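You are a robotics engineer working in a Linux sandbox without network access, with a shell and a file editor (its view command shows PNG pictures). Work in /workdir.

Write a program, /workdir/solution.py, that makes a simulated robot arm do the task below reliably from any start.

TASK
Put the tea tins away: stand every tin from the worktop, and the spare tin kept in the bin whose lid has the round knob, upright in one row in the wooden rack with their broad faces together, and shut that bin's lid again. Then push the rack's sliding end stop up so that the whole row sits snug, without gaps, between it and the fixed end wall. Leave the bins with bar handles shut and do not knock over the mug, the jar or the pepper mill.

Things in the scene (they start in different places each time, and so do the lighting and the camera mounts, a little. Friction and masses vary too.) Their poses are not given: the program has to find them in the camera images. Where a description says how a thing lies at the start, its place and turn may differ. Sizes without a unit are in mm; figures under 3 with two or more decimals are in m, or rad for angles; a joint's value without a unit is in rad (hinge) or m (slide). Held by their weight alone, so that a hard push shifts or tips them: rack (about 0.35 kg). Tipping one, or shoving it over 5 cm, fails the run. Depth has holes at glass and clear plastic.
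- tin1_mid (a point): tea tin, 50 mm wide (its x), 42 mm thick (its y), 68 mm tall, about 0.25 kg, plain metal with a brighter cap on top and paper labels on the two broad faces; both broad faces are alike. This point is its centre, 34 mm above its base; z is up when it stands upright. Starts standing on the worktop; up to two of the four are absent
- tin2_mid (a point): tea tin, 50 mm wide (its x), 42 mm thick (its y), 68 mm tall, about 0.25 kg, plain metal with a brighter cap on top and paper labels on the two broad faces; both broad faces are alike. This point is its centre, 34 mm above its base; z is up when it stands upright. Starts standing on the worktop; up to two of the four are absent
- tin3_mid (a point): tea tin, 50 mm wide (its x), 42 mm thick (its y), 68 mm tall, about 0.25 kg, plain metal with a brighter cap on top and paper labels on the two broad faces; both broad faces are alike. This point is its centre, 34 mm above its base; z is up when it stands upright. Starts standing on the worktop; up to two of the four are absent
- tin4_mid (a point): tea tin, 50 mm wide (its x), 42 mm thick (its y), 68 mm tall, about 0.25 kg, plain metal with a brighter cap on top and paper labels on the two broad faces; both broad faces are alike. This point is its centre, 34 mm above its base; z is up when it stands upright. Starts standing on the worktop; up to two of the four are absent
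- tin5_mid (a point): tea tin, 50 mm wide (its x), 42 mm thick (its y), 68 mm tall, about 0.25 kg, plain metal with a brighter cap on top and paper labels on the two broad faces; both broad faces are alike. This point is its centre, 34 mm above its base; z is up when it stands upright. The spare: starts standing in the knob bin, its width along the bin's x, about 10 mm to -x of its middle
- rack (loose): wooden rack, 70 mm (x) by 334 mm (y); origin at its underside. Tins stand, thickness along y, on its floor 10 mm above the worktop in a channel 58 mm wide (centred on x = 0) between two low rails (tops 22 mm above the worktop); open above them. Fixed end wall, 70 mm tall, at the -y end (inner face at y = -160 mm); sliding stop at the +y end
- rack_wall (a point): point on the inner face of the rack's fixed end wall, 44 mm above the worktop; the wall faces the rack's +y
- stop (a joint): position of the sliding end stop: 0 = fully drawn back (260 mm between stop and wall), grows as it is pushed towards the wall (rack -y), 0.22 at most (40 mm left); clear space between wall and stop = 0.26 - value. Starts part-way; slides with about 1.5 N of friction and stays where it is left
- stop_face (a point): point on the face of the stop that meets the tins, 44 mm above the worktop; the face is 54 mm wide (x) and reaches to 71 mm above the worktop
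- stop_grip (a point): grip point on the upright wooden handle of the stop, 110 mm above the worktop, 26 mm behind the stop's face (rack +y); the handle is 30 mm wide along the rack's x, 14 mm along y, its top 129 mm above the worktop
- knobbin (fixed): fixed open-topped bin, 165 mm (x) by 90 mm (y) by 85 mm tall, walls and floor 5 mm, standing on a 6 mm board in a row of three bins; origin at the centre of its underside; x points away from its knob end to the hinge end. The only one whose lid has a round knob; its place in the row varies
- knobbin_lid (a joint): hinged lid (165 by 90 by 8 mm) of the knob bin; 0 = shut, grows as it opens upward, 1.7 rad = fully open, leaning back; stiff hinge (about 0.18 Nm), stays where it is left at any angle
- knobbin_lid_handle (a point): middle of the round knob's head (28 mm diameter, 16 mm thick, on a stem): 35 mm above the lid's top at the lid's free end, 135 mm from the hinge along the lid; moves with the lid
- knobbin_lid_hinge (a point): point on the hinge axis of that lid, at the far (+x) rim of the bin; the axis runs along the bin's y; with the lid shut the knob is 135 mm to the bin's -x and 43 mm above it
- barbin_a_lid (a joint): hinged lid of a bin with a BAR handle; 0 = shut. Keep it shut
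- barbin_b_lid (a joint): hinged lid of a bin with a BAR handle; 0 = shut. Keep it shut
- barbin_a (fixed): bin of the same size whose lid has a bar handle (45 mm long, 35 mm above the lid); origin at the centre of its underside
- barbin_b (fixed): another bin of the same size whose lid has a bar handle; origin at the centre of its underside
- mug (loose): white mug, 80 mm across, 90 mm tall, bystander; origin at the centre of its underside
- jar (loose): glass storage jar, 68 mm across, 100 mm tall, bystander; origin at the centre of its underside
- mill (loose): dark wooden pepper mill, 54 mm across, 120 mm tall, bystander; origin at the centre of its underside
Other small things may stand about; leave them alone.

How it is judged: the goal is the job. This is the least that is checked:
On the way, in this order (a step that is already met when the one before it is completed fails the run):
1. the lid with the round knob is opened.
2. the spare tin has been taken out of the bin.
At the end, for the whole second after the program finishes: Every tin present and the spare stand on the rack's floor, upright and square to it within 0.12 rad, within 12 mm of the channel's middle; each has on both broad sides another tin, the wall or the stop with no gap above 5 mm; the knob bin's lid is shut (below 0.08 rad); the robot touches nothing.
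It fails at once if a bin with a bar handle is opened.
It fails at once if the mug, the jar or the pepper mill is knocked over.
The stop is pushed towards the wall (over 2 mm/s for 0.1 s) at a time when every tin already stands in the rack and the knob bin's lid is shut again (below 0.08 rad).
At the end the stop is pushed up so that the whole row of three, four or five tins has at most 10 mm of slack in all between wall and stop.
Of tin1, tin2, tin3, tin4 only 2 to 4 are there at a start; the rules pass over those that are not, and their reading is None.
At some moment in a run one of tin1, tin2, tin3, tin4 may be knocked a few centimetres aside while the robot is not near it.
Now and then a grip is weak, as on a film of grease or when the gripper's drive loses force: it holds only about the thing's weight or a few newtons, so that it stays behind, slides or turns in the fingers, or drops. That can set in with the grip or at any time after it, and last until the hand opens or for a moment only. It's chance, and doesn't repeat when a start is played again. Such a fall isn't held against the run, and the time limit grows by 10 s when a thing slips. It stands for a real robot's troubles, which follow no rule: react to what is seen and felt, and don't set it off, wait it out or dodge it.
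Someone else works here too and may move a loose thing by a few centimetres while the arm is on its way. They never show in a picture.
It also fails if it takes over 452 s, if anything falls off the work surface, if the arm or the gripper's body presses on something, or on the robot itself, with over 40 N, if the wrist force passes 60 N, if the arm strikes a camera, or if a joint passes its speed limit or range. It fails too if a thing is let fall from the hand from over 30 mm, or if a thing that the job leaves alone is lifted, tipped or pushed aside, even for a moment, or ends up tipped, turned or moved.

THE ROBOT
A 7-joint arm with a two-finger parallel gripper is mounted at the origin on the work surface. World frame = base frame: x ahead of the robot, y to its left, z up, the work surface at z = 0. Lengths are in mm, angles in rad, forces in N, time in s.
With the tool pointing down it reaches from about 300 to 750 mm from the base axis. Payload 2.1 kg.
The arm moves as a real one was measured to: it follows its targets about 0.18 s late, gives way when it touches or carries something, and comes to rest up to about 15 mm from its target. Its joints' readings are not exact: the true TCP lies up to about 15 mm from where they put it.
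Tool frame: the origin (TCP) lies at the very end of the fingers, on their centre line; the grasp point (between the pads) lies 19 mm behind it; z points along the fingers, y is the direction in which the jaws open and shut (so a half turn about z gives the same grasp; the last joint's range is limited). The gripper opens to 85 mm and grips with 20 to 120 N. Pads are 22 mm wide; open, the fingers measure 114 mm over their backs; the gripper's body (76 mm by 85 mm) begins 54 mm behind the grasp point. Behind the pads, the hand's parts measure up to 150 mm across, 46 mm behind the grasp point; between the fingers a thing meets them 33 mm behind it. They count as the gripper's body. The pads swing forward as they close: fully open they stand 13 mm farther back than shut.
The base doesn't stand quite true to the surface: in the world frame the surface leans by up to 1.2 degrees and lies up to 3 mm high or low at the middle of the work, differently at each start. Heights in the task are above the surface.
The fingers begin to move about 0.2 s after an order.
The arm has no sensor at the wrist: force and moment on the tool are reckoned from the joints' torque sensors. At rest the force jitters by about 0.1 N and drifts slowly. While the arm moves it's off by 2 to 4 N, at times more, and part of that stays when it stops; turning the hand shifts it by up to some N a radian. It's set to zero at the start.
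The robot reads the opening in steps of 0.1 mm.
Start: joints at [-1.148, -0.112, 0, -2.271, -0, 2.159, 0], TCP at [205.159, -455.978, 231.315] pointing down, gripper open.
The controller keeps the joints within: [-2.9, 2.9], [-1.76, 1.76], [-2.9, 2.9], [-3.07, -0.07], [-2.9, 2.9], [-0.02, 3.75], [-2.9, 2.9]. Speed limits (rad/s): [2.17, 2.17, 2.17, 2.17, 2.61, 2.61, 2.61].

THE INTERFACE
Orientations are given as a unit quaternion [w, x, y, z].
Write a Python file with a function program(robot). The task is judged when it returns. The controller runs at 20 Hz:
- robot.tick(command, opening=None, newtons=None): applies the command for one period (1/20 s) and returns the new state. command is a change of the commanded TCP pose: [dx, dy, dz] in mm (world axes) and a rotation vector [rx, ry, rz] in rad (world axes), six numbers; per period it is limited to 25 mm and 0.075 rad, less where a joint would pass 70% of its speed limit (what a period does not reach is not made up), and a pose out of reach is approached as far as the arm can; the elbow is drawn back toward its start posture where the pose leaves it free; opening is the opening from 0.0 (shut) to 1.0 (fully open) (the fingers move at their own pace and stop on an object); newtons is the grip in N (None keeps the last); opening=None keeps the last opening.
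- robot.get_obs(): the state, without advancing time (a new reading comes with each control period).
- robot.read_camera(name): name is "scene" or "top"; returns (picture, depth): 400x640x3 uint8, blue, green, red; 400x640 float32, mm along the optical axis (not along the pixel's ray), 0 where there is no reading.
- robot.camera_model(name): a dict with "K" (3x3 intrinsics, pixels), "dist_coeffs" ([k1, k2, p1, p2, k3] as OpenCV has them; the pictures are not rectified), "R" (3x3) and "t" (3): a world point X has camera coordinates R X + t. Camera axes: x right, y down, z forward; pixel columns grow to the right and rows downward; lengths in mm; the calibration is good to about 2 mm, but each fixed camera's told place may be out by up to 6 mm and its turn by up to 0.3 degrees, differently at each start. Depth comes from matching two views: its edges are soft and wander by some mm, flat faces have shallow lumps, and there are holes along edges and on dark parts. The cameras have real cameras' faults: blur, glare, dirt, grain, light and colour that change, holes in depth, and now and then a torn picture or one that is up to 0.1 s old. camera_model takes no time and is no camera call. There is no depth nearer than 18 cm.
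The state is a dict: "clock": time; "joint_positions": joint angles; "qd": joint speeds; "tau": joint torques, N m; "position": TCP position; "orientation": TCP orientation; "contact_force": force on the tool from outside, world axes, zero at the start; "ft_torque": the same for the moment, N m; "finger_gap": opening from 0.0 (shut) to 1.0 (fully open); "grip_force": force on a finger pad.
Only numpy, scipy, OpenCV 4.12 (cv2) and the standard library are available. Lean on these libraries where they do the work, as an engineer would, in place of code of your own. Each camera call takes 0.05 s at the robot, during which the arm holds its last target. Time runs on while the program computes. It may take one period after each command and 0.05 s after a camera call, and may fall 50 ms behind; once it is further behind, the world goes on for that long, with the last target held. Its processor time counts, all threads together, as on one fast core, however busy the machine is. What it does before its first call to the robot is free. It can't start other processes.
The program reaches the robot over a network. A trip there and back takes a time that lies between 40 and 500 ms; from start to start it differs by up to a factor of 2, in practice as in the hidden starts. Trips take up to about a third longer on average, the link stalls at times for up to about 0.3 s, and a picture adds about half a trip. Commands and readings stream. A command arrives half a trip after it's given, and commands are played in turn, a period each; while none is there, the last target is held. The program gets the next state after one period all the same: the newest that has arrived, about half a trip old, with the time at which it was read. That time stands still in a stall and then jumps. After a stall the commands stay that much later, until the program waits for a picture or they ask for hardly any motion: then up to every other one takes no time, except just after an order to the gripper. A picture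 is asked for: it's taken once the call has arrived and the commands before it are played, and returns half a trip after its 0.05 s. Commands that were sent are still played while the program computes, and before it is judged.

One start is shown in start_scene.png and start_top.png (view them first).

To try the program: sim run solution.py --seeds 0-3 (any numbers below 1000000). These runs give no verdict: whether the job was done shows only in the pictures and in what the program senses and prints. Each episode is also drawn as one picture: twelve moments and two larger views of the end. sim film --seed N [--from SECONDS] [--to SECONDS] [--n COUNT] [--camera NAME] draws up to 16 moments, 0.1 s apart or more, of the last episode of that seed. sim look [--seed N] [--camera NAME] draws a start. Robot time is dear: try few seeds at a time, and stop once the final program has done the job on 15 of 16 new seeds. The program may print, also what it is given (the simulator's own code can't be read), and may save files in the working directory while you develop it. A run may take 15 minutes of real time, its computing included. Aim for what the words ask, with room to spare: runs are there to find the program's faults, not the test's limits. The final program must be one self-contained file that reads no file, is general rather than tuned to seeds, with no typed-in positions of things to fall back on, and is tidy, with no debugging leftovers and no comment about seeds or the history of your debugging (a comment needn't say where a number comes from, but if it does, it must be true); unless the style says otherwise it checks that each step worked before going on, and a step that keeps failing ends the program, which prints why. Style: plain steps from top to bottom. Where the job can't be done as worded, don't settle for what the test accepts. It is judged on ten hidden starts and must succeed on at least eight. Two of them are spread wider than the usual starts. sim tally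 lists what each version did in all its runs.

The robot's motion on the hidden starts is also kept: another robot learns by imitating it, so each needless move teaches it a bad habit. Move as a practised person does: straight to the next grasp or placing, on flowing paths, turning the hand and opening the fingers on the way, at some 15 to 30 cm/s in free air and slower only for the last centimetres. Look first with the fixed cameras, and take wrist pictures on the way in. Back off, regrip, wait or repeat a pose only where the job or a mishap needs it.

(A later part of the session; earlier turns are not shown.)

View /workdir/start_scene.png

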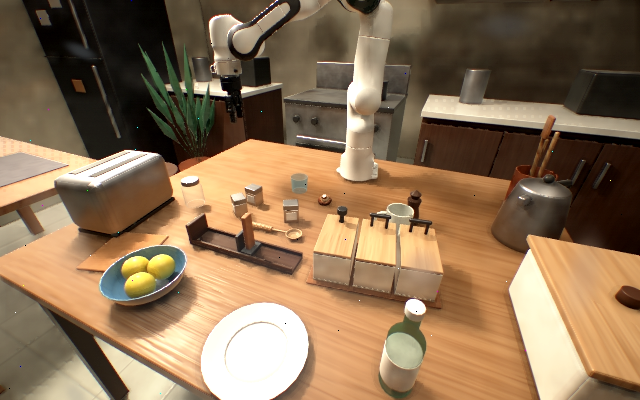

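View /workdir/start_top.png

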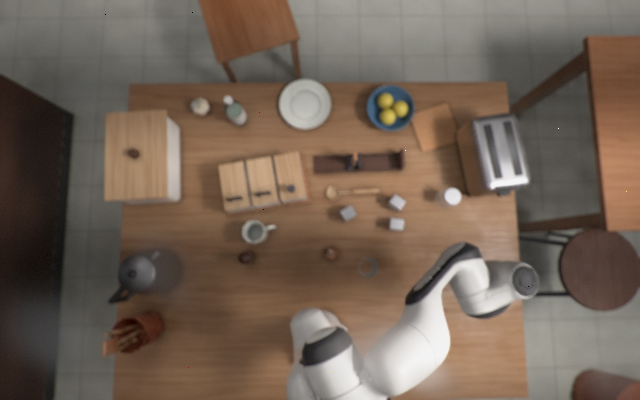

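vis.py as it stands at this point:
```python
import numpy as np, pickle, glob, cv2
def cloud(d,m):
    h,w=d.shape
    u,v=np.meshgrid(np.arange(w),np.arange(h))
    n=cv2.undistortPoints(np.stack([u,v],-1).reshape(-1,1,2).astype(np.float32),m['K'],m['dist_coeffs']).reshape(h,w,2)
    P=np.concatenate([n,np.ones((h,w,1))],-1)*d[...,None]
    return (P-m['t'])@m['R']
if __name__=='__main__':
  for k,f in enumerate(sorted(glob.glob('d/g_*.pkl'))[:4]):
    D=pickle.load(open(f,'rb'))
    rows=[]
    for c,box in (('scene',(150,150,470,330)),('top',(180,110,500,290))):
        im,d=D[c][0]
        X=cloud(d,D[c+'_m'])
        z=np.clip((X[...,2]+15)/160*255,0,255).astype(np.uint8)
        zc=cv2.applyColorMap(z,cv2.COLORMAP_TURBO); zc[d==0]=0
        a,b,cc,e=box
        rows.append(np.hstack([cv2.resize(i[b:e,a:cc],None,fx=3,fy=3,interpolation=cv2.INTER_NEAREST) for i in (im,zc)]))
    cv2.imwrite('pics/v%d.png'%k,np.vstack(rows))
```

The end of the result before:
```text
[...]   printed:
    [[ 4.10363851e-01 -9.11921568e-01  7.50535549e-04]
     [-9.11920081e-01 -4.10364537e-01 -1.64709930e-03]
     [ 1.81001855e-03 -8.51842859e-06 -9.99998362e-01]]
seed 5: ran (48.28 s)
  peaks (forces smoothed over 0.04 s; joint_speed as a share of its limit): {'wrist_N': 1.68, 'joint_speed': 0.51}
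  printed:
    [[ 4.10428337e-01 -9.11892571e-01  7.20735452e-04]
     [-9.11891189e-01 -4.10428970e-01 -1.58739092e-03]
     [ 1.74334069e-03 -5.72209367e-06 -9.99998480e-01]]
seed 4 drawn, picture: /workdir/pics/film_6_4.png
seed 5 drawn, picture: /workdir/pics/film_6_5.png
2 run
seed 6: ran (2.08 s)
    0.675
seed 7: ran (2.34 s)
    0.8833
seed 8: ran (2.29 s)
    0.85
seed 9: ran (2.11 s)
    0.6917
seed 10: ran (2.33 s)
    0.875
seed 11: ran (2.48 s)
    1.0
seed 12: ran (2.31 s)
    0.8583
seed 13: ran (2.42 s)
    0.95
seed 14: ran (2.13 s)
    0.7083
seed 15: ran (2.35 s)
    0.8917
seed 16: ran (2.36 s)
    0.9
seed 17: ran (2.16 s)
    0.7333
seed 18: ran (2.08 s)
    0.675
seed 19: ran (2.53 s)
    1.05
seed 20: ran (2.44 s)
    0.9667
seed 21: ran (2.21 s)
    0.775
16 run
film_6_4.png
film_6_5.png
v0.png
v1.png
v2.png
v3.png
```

```bash
cd /workdir; cat > a1.py <<'E'
import numpy as np, pickle, glob, cv2
from vis import cloud
from scipy.spatial.transform import Rotation as Rot
np.set_printoptions(precision=2,suppress=True,linewidth=200)
def plot(series,fn,W=1800,H=240):
    ims=[]
    for name,t,Y in series:
        im=np.full((H,W,3),255,np.uint8);Y=np.array(Y).reshape(len(t),-1);lo,hi=Y.min(),Y.max()+1e-9
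        f=lambda y:(H-10-(y-lo)/(hi-lo)*(H-20))
        if lo<0<hi: cv2.line(im,(0,int(f(0))),(W,int(f(0))),(200,200,200))
        for s in range(int(t[0])+1,int(t[-1])+1):
            x=int((s-t[0])/(t[-1]-t[0])*W);cv2.line(im,(x,0),(x,H),(230,230,230))
            if s%2==0 or t[-1]-t[0]<25: cv2.putText(im,str(s),(x,H-2),0,.35,(0,0,0))
        for k in range(Y.shape[1]):
            cv2.polylines(im,[np.c_[(t-t[0])/(t[-1]-t[0])*W,f(Y[:,k])].astype(np.int32)],False,[(0,0,255),(0,160,0),(255,0,0),(0,0,0),(255,0,255),(0,200,200),(200,200,0)][k%7])
        cv2.putText(im,'%s %.3f..%.3f'%(name,lo,hi),(5,15),0,.5,(0,0,0));ims.append(im)
    cv2.imwrite(fn,np.vstack(ims))
def rot(o):
    w,x,y,z=o['orientation']; return Rot.from_quat([x,y,z,w])
if __name__=='__main__':
  for f in sorted(glob.glob('d/e1*')):
    D=pickle.load(open(f,'rb'));L=D['log']
    t=np.arange(len(L))*.05
    P=np.array([l[0] for l in L]);Q=np.array([l[2]['position'] for l in L])
    er=np.array([(rot(l[2])*Rot.from_quat(l[1]).inv()).as_rotvec() for l in L])
    for a,b,o,n in D['pics']: print(P[n-1],o['position']-P[n-1],er[n-1]*57.3,o['contact_force'],o['joint_positions'])
    n=D['pics'][-1][3]
    plot([('cmd',t,P),('err',t,np.clip(Q-P,-15,15)),('rot',t,np.clip(er,-.03,.03)),('F',t,[l[2]['contact_force'] for l in L]),('small',t[n:],np.c_[Q[n:]-Q[n],P[n:]-P[n]])],'pics/p.png')
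    ims=[cv2.resize(p[0][0][0:300,150:520],None,fx=1.7,fy=1.7) for p in D['pics']]
    cv2.imwrite('pics/h.png',np.vstack([np.hstack(ims[i:i+3]) for i in (0,3,6)]))
  ims=[]
  for f in sorted(glob.glob('d/g_*')):
    D=pickle.load(open(f,'rb')); im,d=D['top'][0];X=cloud(d,D['top_m'])
    zc=cv2.applyColorMap(np.clip((X[...,2]+15)/160*255,0,255).astype(np.uint8),cv2.COLORMAP_TURBO); zc[d==0]=0
    ims.append(cv2.resize(zc[110:300,180:500],None,fx=1.5,fy=1.5))
  cv2.imwrite('pics/all.png',np.vstack([np.hstack(ims[i:i+4]) for i in range(0,20,4)]))
E
python3 a1.py
```

View /workdir/pics/p.png

View /workdir/pics/h.png

View /workdir/pics/all.png

```text
[ 400. -200.  170.] [-0.16  0.8   5.65] [0.15 0.36 0.74] [ 1.66 -0.51  0.74] [-0.66 -0.19  0.19 -2.5   0.06  2.32  0.51]
[450. -50. 170.] [-5.29  0.48  2.94] [-0.1   0.35  0.72] [1.56 0.91 0.46] [-0.34 -0.18  0.23 -2.51  0.06  2.32  1.4 ]
[ 600. -100.  170.] [-3.53  1.64  0.37] [ 0.57 -0.57  0.43] [-0.12  2.15  0.99] [-0.26  0.26  0.09 -1.97 -0.02  2.23  1.41]
[600.   0. 170.] [3.82 0.23 0.02] [ 0.5  -0.34  0.48] [1.15 4.14 0.96] [-0.08  0.26  0.09 -1.97 -0.02  2.23  1.57]
[550. 100. 200.] [ 9.42  2.08 -1.47] [-0.04 -0.15 -1.41] [ 2.68 -1.33  0.02] [ 0.08  0.12  0.11 -2.07 -0.02  2.2   0.65]
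[500. 300. 200.] [-2.8  -1.3   0.96] [ 0.44 -0.47 -1.61] [6.01 0.91 0.92] [ 0.4   0.15  0.14 -2.04 -0.03  2.19  0.02]
[620. 350. 250.] [-3.37 -1.33  1.  ] [ 0.59 -0.12 -1.58] [ 6.27 -0.54  0.83] [ 0.47  0.52  0.06 -1.36 -0.03  1.88 -0.02]
[450.   0. 170.] [ 6.01  2.1  -0.38] [-0.04  0.98 -1.51] [ 7.06 -0.47  1.44] [ 0.12 -0.14 -0.11 -2.47 -0.02  2.32 -0.22]
[450.   0. 170.] [ 4.85 -3.12 -1.18] [-0.54  1.1   1.06] [1.74 5.19 0.26] [-0.07 -0.14  0.07 -2.47  0.    2.32  2.31]
[ 400. -200.  170.] [-0.14  0.79  5.67] [0.16 0.35 0.73] [-0.33 -2.44  0.32] [-0.66 -0.19  0.19 -2.5   0.06  2.32  0.51]
[450. -50. 170.] [-5.29  0.48  2.94] [-0.09  0.35  0.71] [ 2.15 -1.51 -0.54] [-0.34 -0.18  0.23 -2.51  0.06  2.32  1.4 ]
[ 600. -100.  170.] [-3.52  1.64  0.41] [ 0.56 -0.57  0.43] [ 2.93 -0.02  1.01] [-0.26  0.26  0.09 -1.97 -0.02  2.23  1.41]
[600.   0. 170.] [3.83 0.21 0.03] [ 0.49 -0.35  0.48] [ 1.92 -0.21 -0.48] [-0.08  0.26  0.09 -1.97 -0.02  2.23  1.57]
[550. 100. 200.] [ 9.45  2.07 -1.45] [-0.04 -0.15 -1.42] [-1.36 -2.14  0.42] [ 0.08  0.12  0.11 -2.07 -0.02  2.2   0.65]
[500. 300. 200.] [-2.81 -1.3   0.94] [ 0.44 -0.48 -1.61] [-0.89 -5.92  1.45] [ 0.4   0.15  0.14 -2.04 -0.03  2.19  0.02]
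[620. 350. 250.] [-3.33 -1.36  1.04] [ 0.58 -0.12 -1.58] [-2.3  -5.94 -0.12] [ 0.47  0.52  0.06 -1.36 -0.03  1.88 -0.02]
[450.   0. 170.] [ 6.02  2.09 -0.38] [-0.05  0.97 -1.52] [-0.76 -3.68 -0.18] [ 0.12 -0.14 -0.11 -2.47 -0.02  2.32 -0.22]
[450.   0. 170.] [ 4.88 -3.12 -1.14] [-0.55  1.1   1.05] [ 6.05 -1.23 -0.59] [-0.07 -0.14  0.07 -2.47  0.    2.32  2.31]
```

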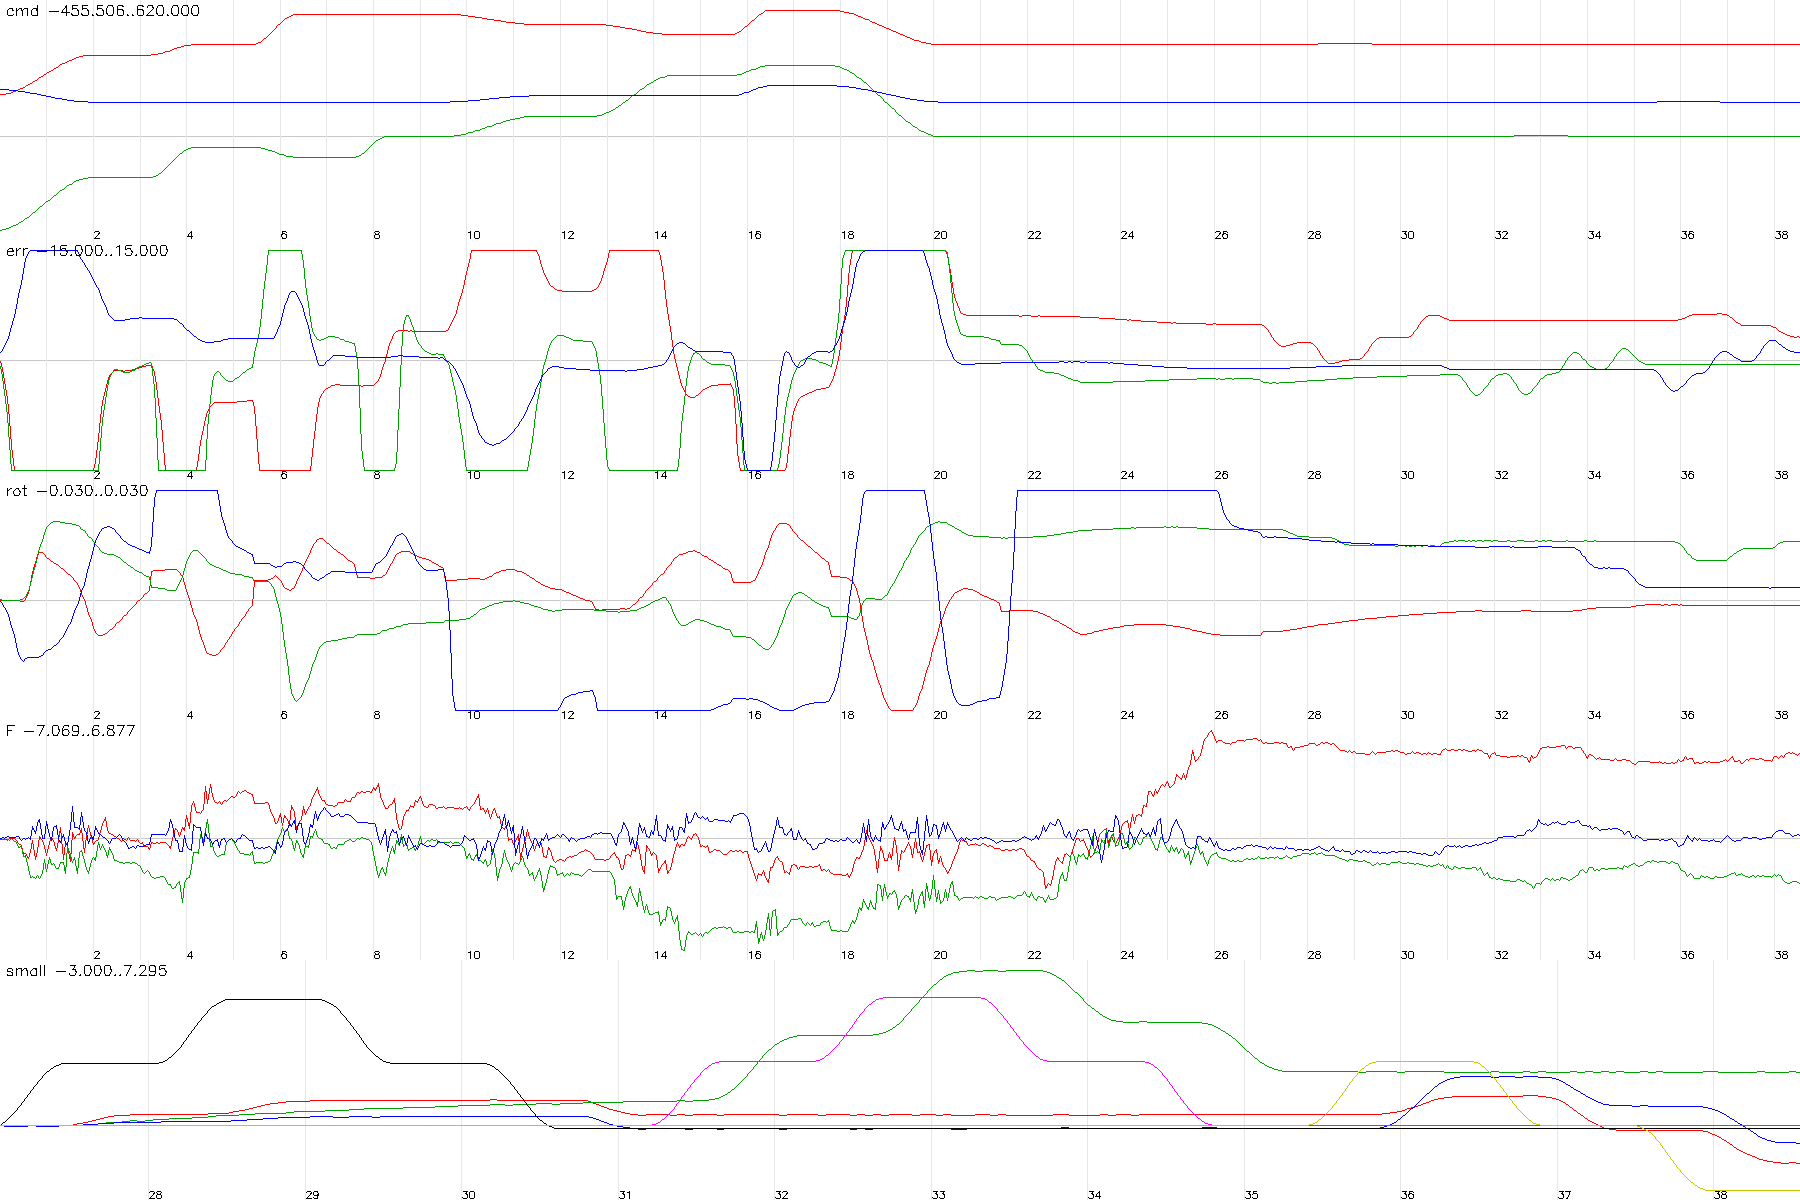

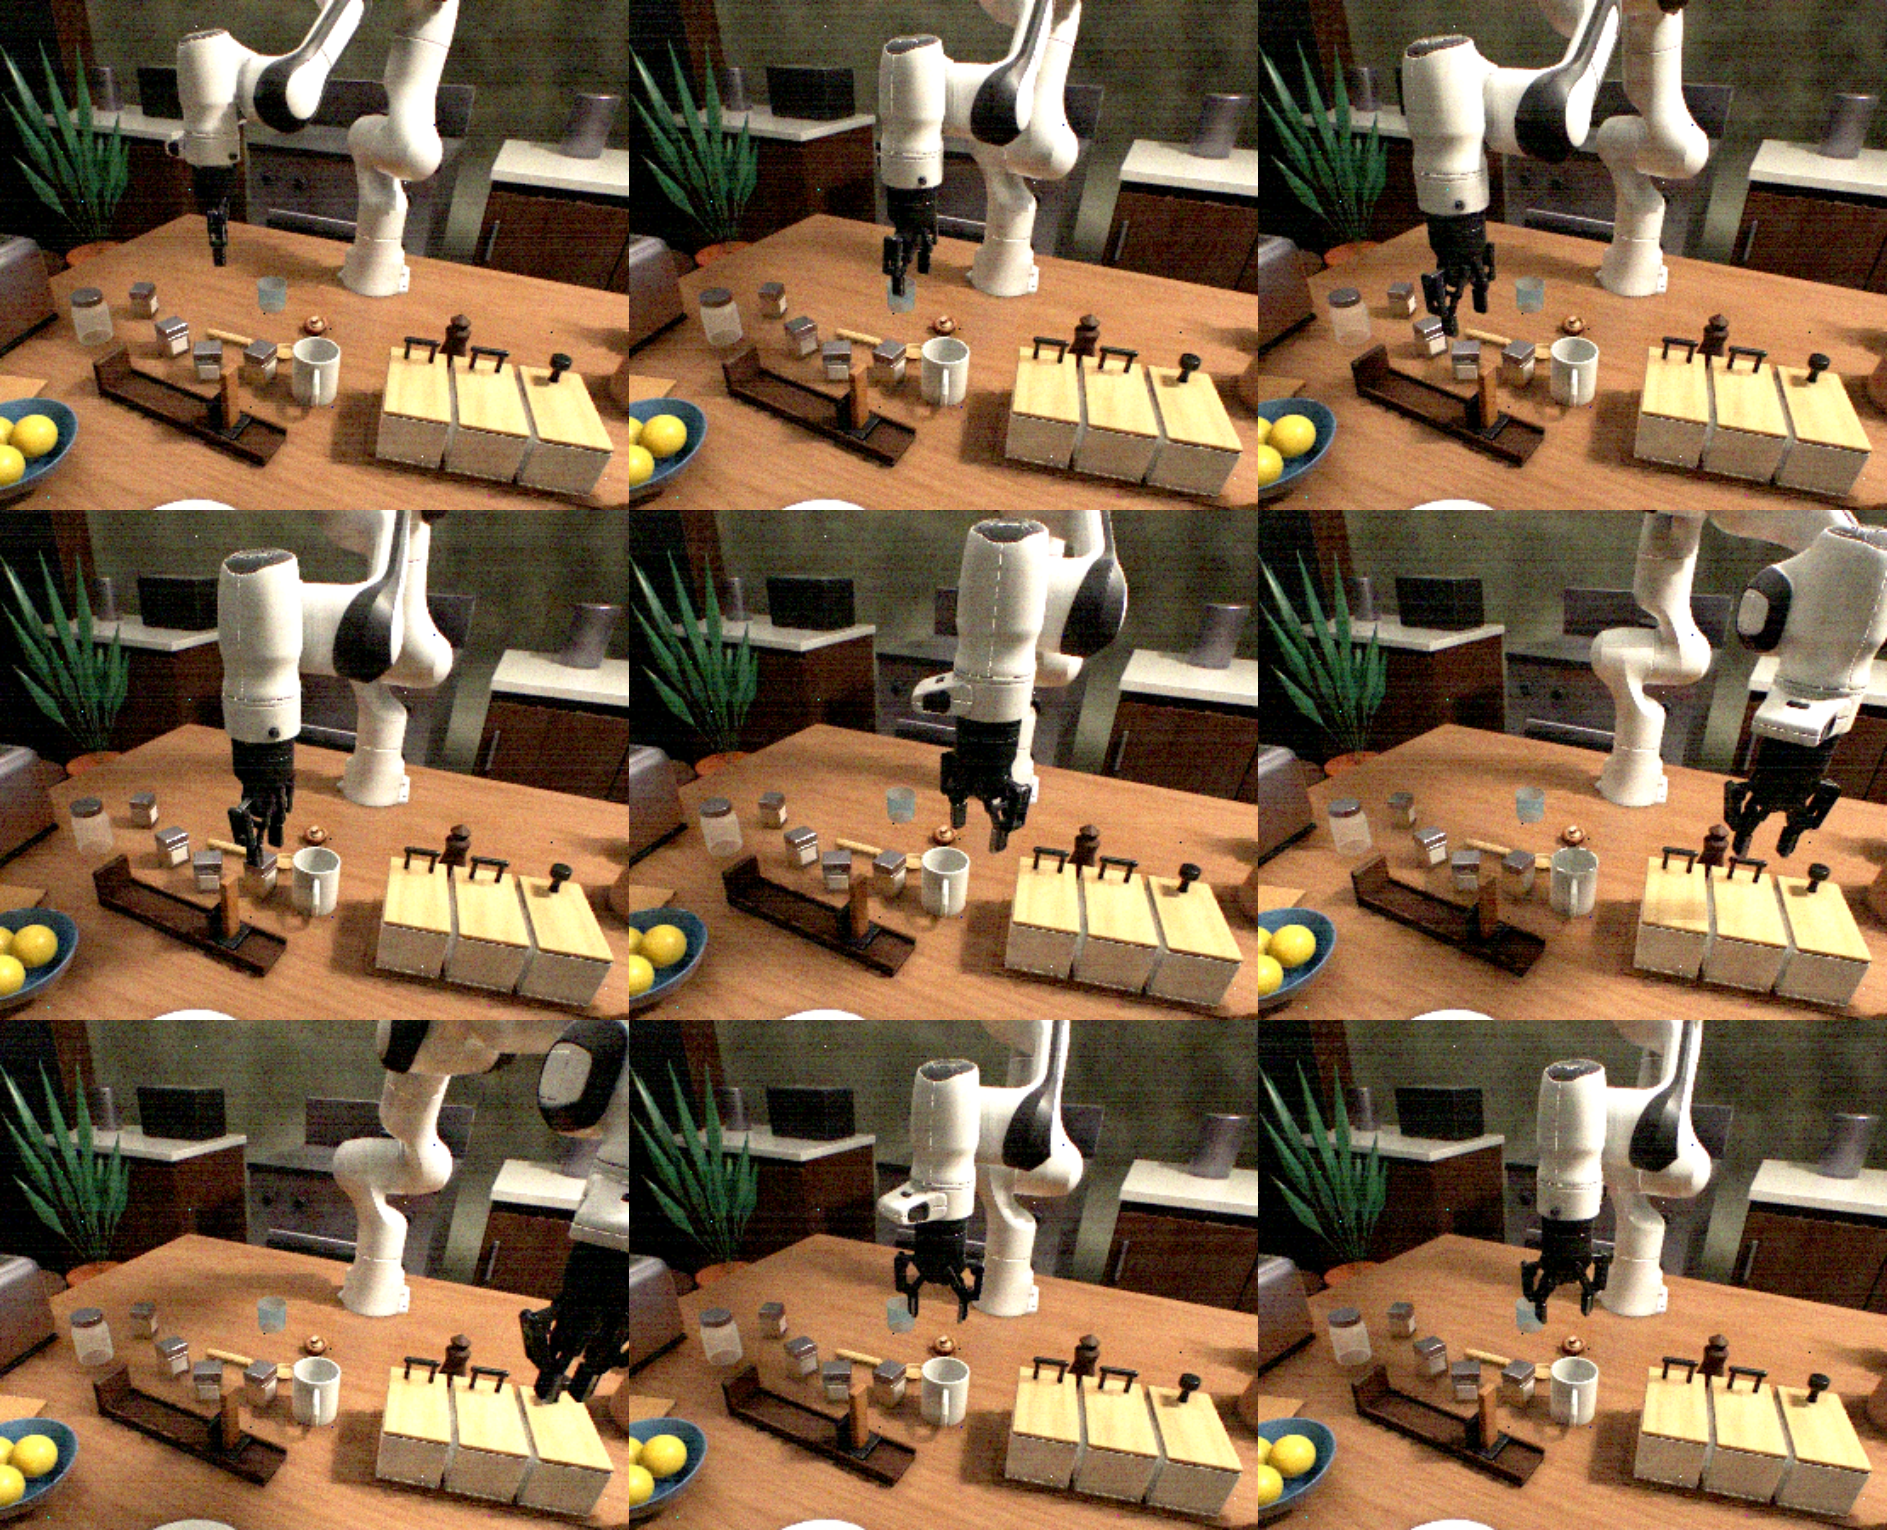

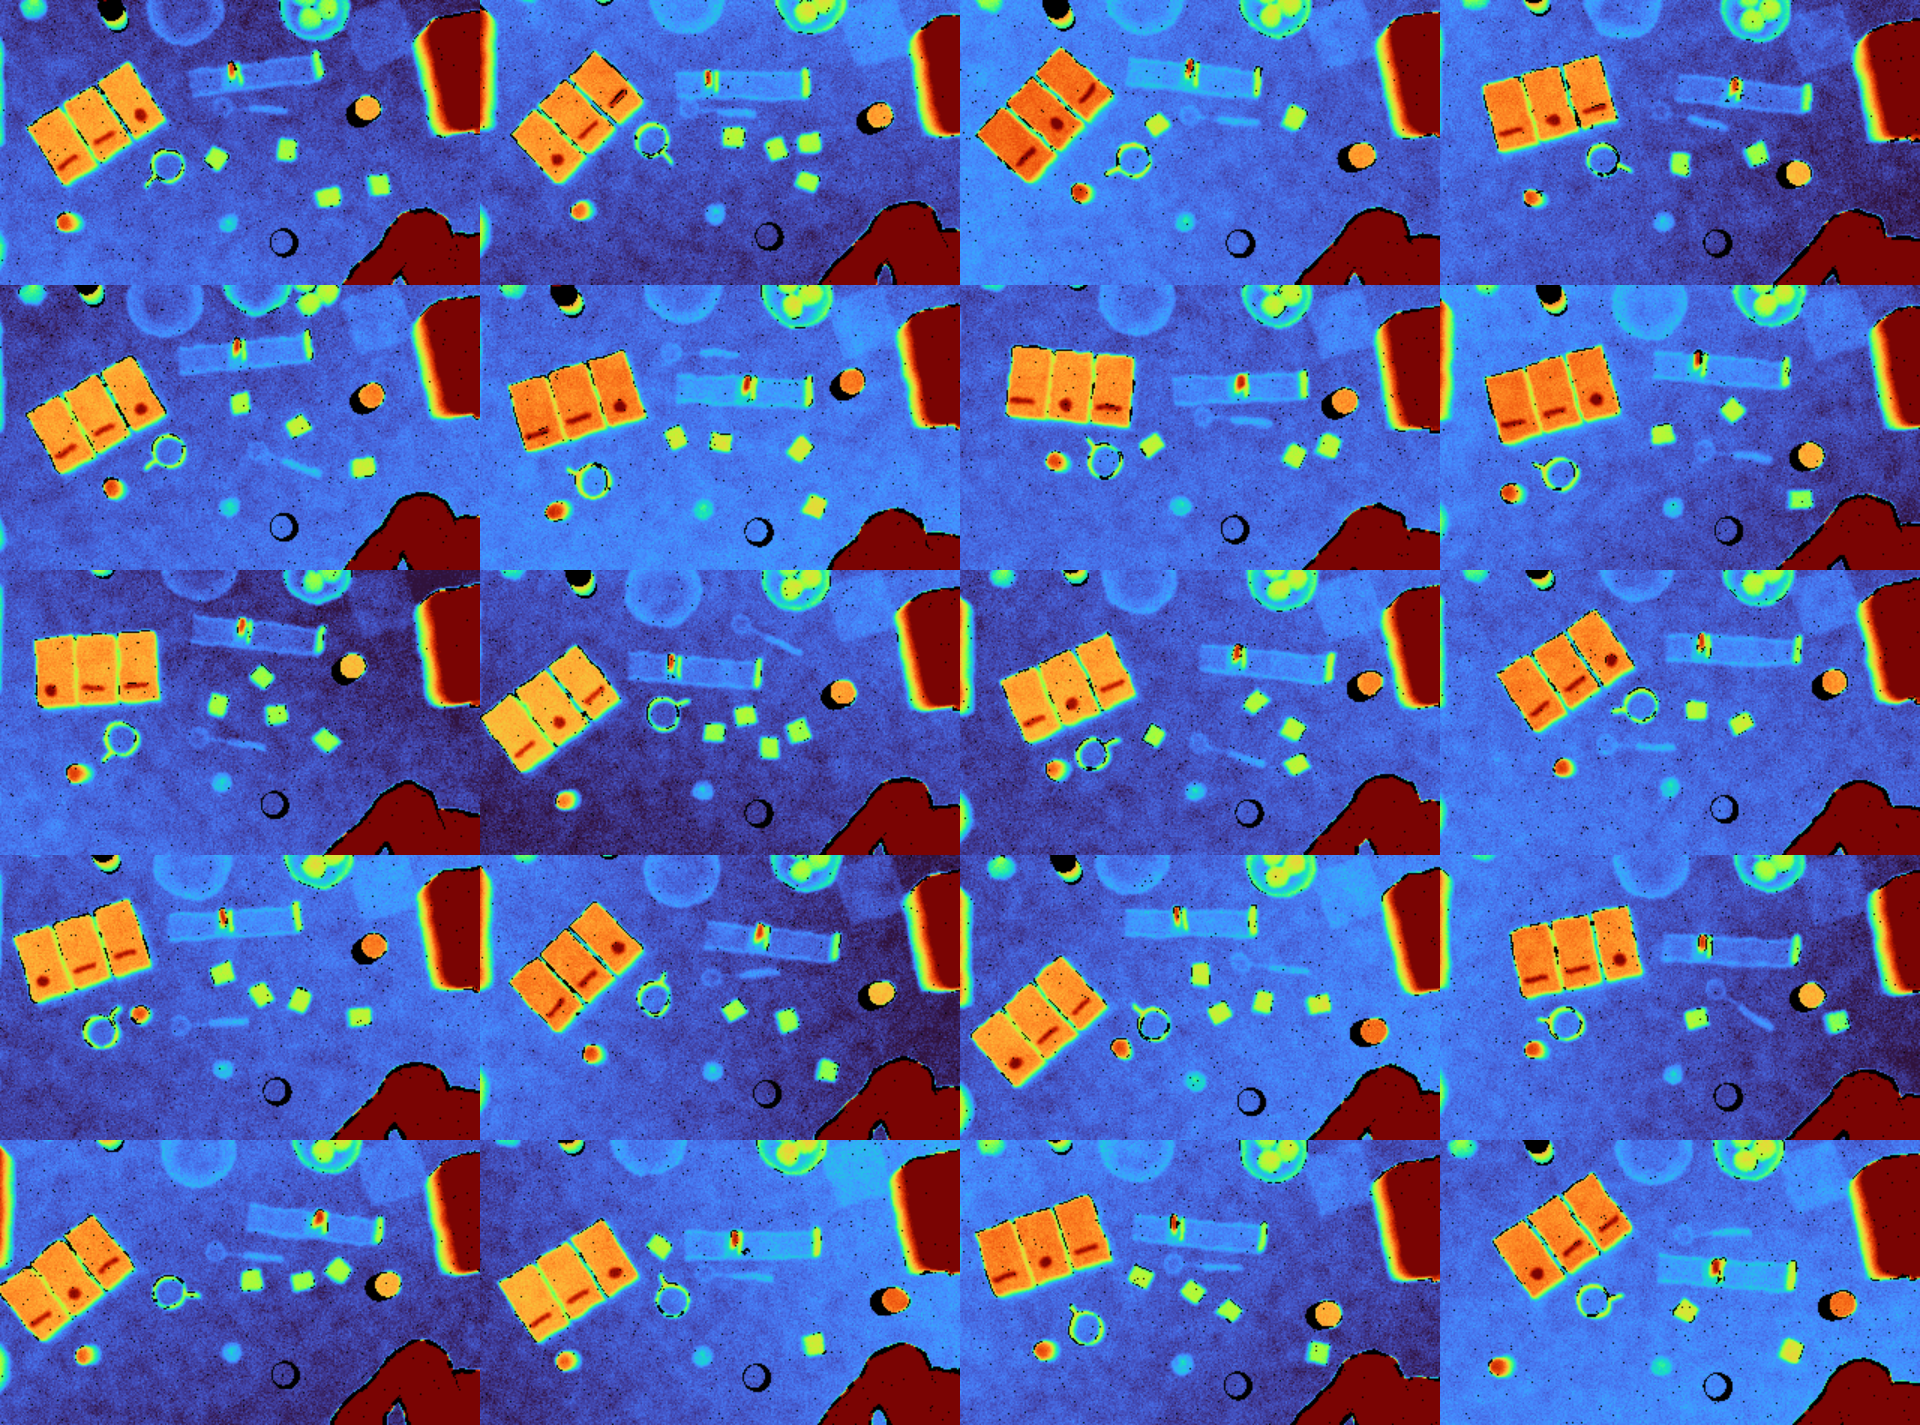

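```bash
cd /workdir; cat > a2.py <<'E'
from a1 import *
for k,f in enumerate(sorted(glob.glob('d/e1*'))):
    D=pickle.load(open(f,'rb'));ims=[]
    for a,b,o,n in D['pics']:
        X=cloud(a[1],D['scene_m'])[a[1]>0];T=(X-o['position'])@rot(o).as_matrix()
        T=T[(np.abs(T[:,:2]).max(1)<95)&(T[:,2]<25)&(T[:,2]>-260)]
        im=np.full((600+380,400,3),255,np.uint8)
        col=[]
        for ax in (0,1):
            im=np.full((580,400,3),255,np.uint8)
            for g in range(-250,30,50): cv2.line(im,(0,int((g+260)*2)),(400,int((g+260)*2)),(220,220,220))
            for g in (-50,0,50): cv2.line(im,(200+2*g,0),(200+2*g,580),(220,220,220))
            c=cv2.applyColorMap(np.clip(T[:,1-ax]*2+128,0,255).astype(np.uint8),cv2.COLORMAP_TURBO)[:,0]
            for p,cc in zip(T,c): cv2.circle(im,(int(200+2*p[ax]),int((p[2]+260)*2)),1,tuple(int(v) for v in cc),-1)
            cv2.putText(im,'%.2f'%o['finger_gap'],(5,15),0,.5,(0,0,0))
            col.append(im[:,20:380])
        ims.append(np.vstack(col))
    cv2.imwrite('pics/t%d.png'%k,np.hstack([ims[i] for i in (1,3,4,5,7,8)]))
E
python3 a2.py
```

View /workdir/pics/t0.png

View /workdir/pics/t1.png

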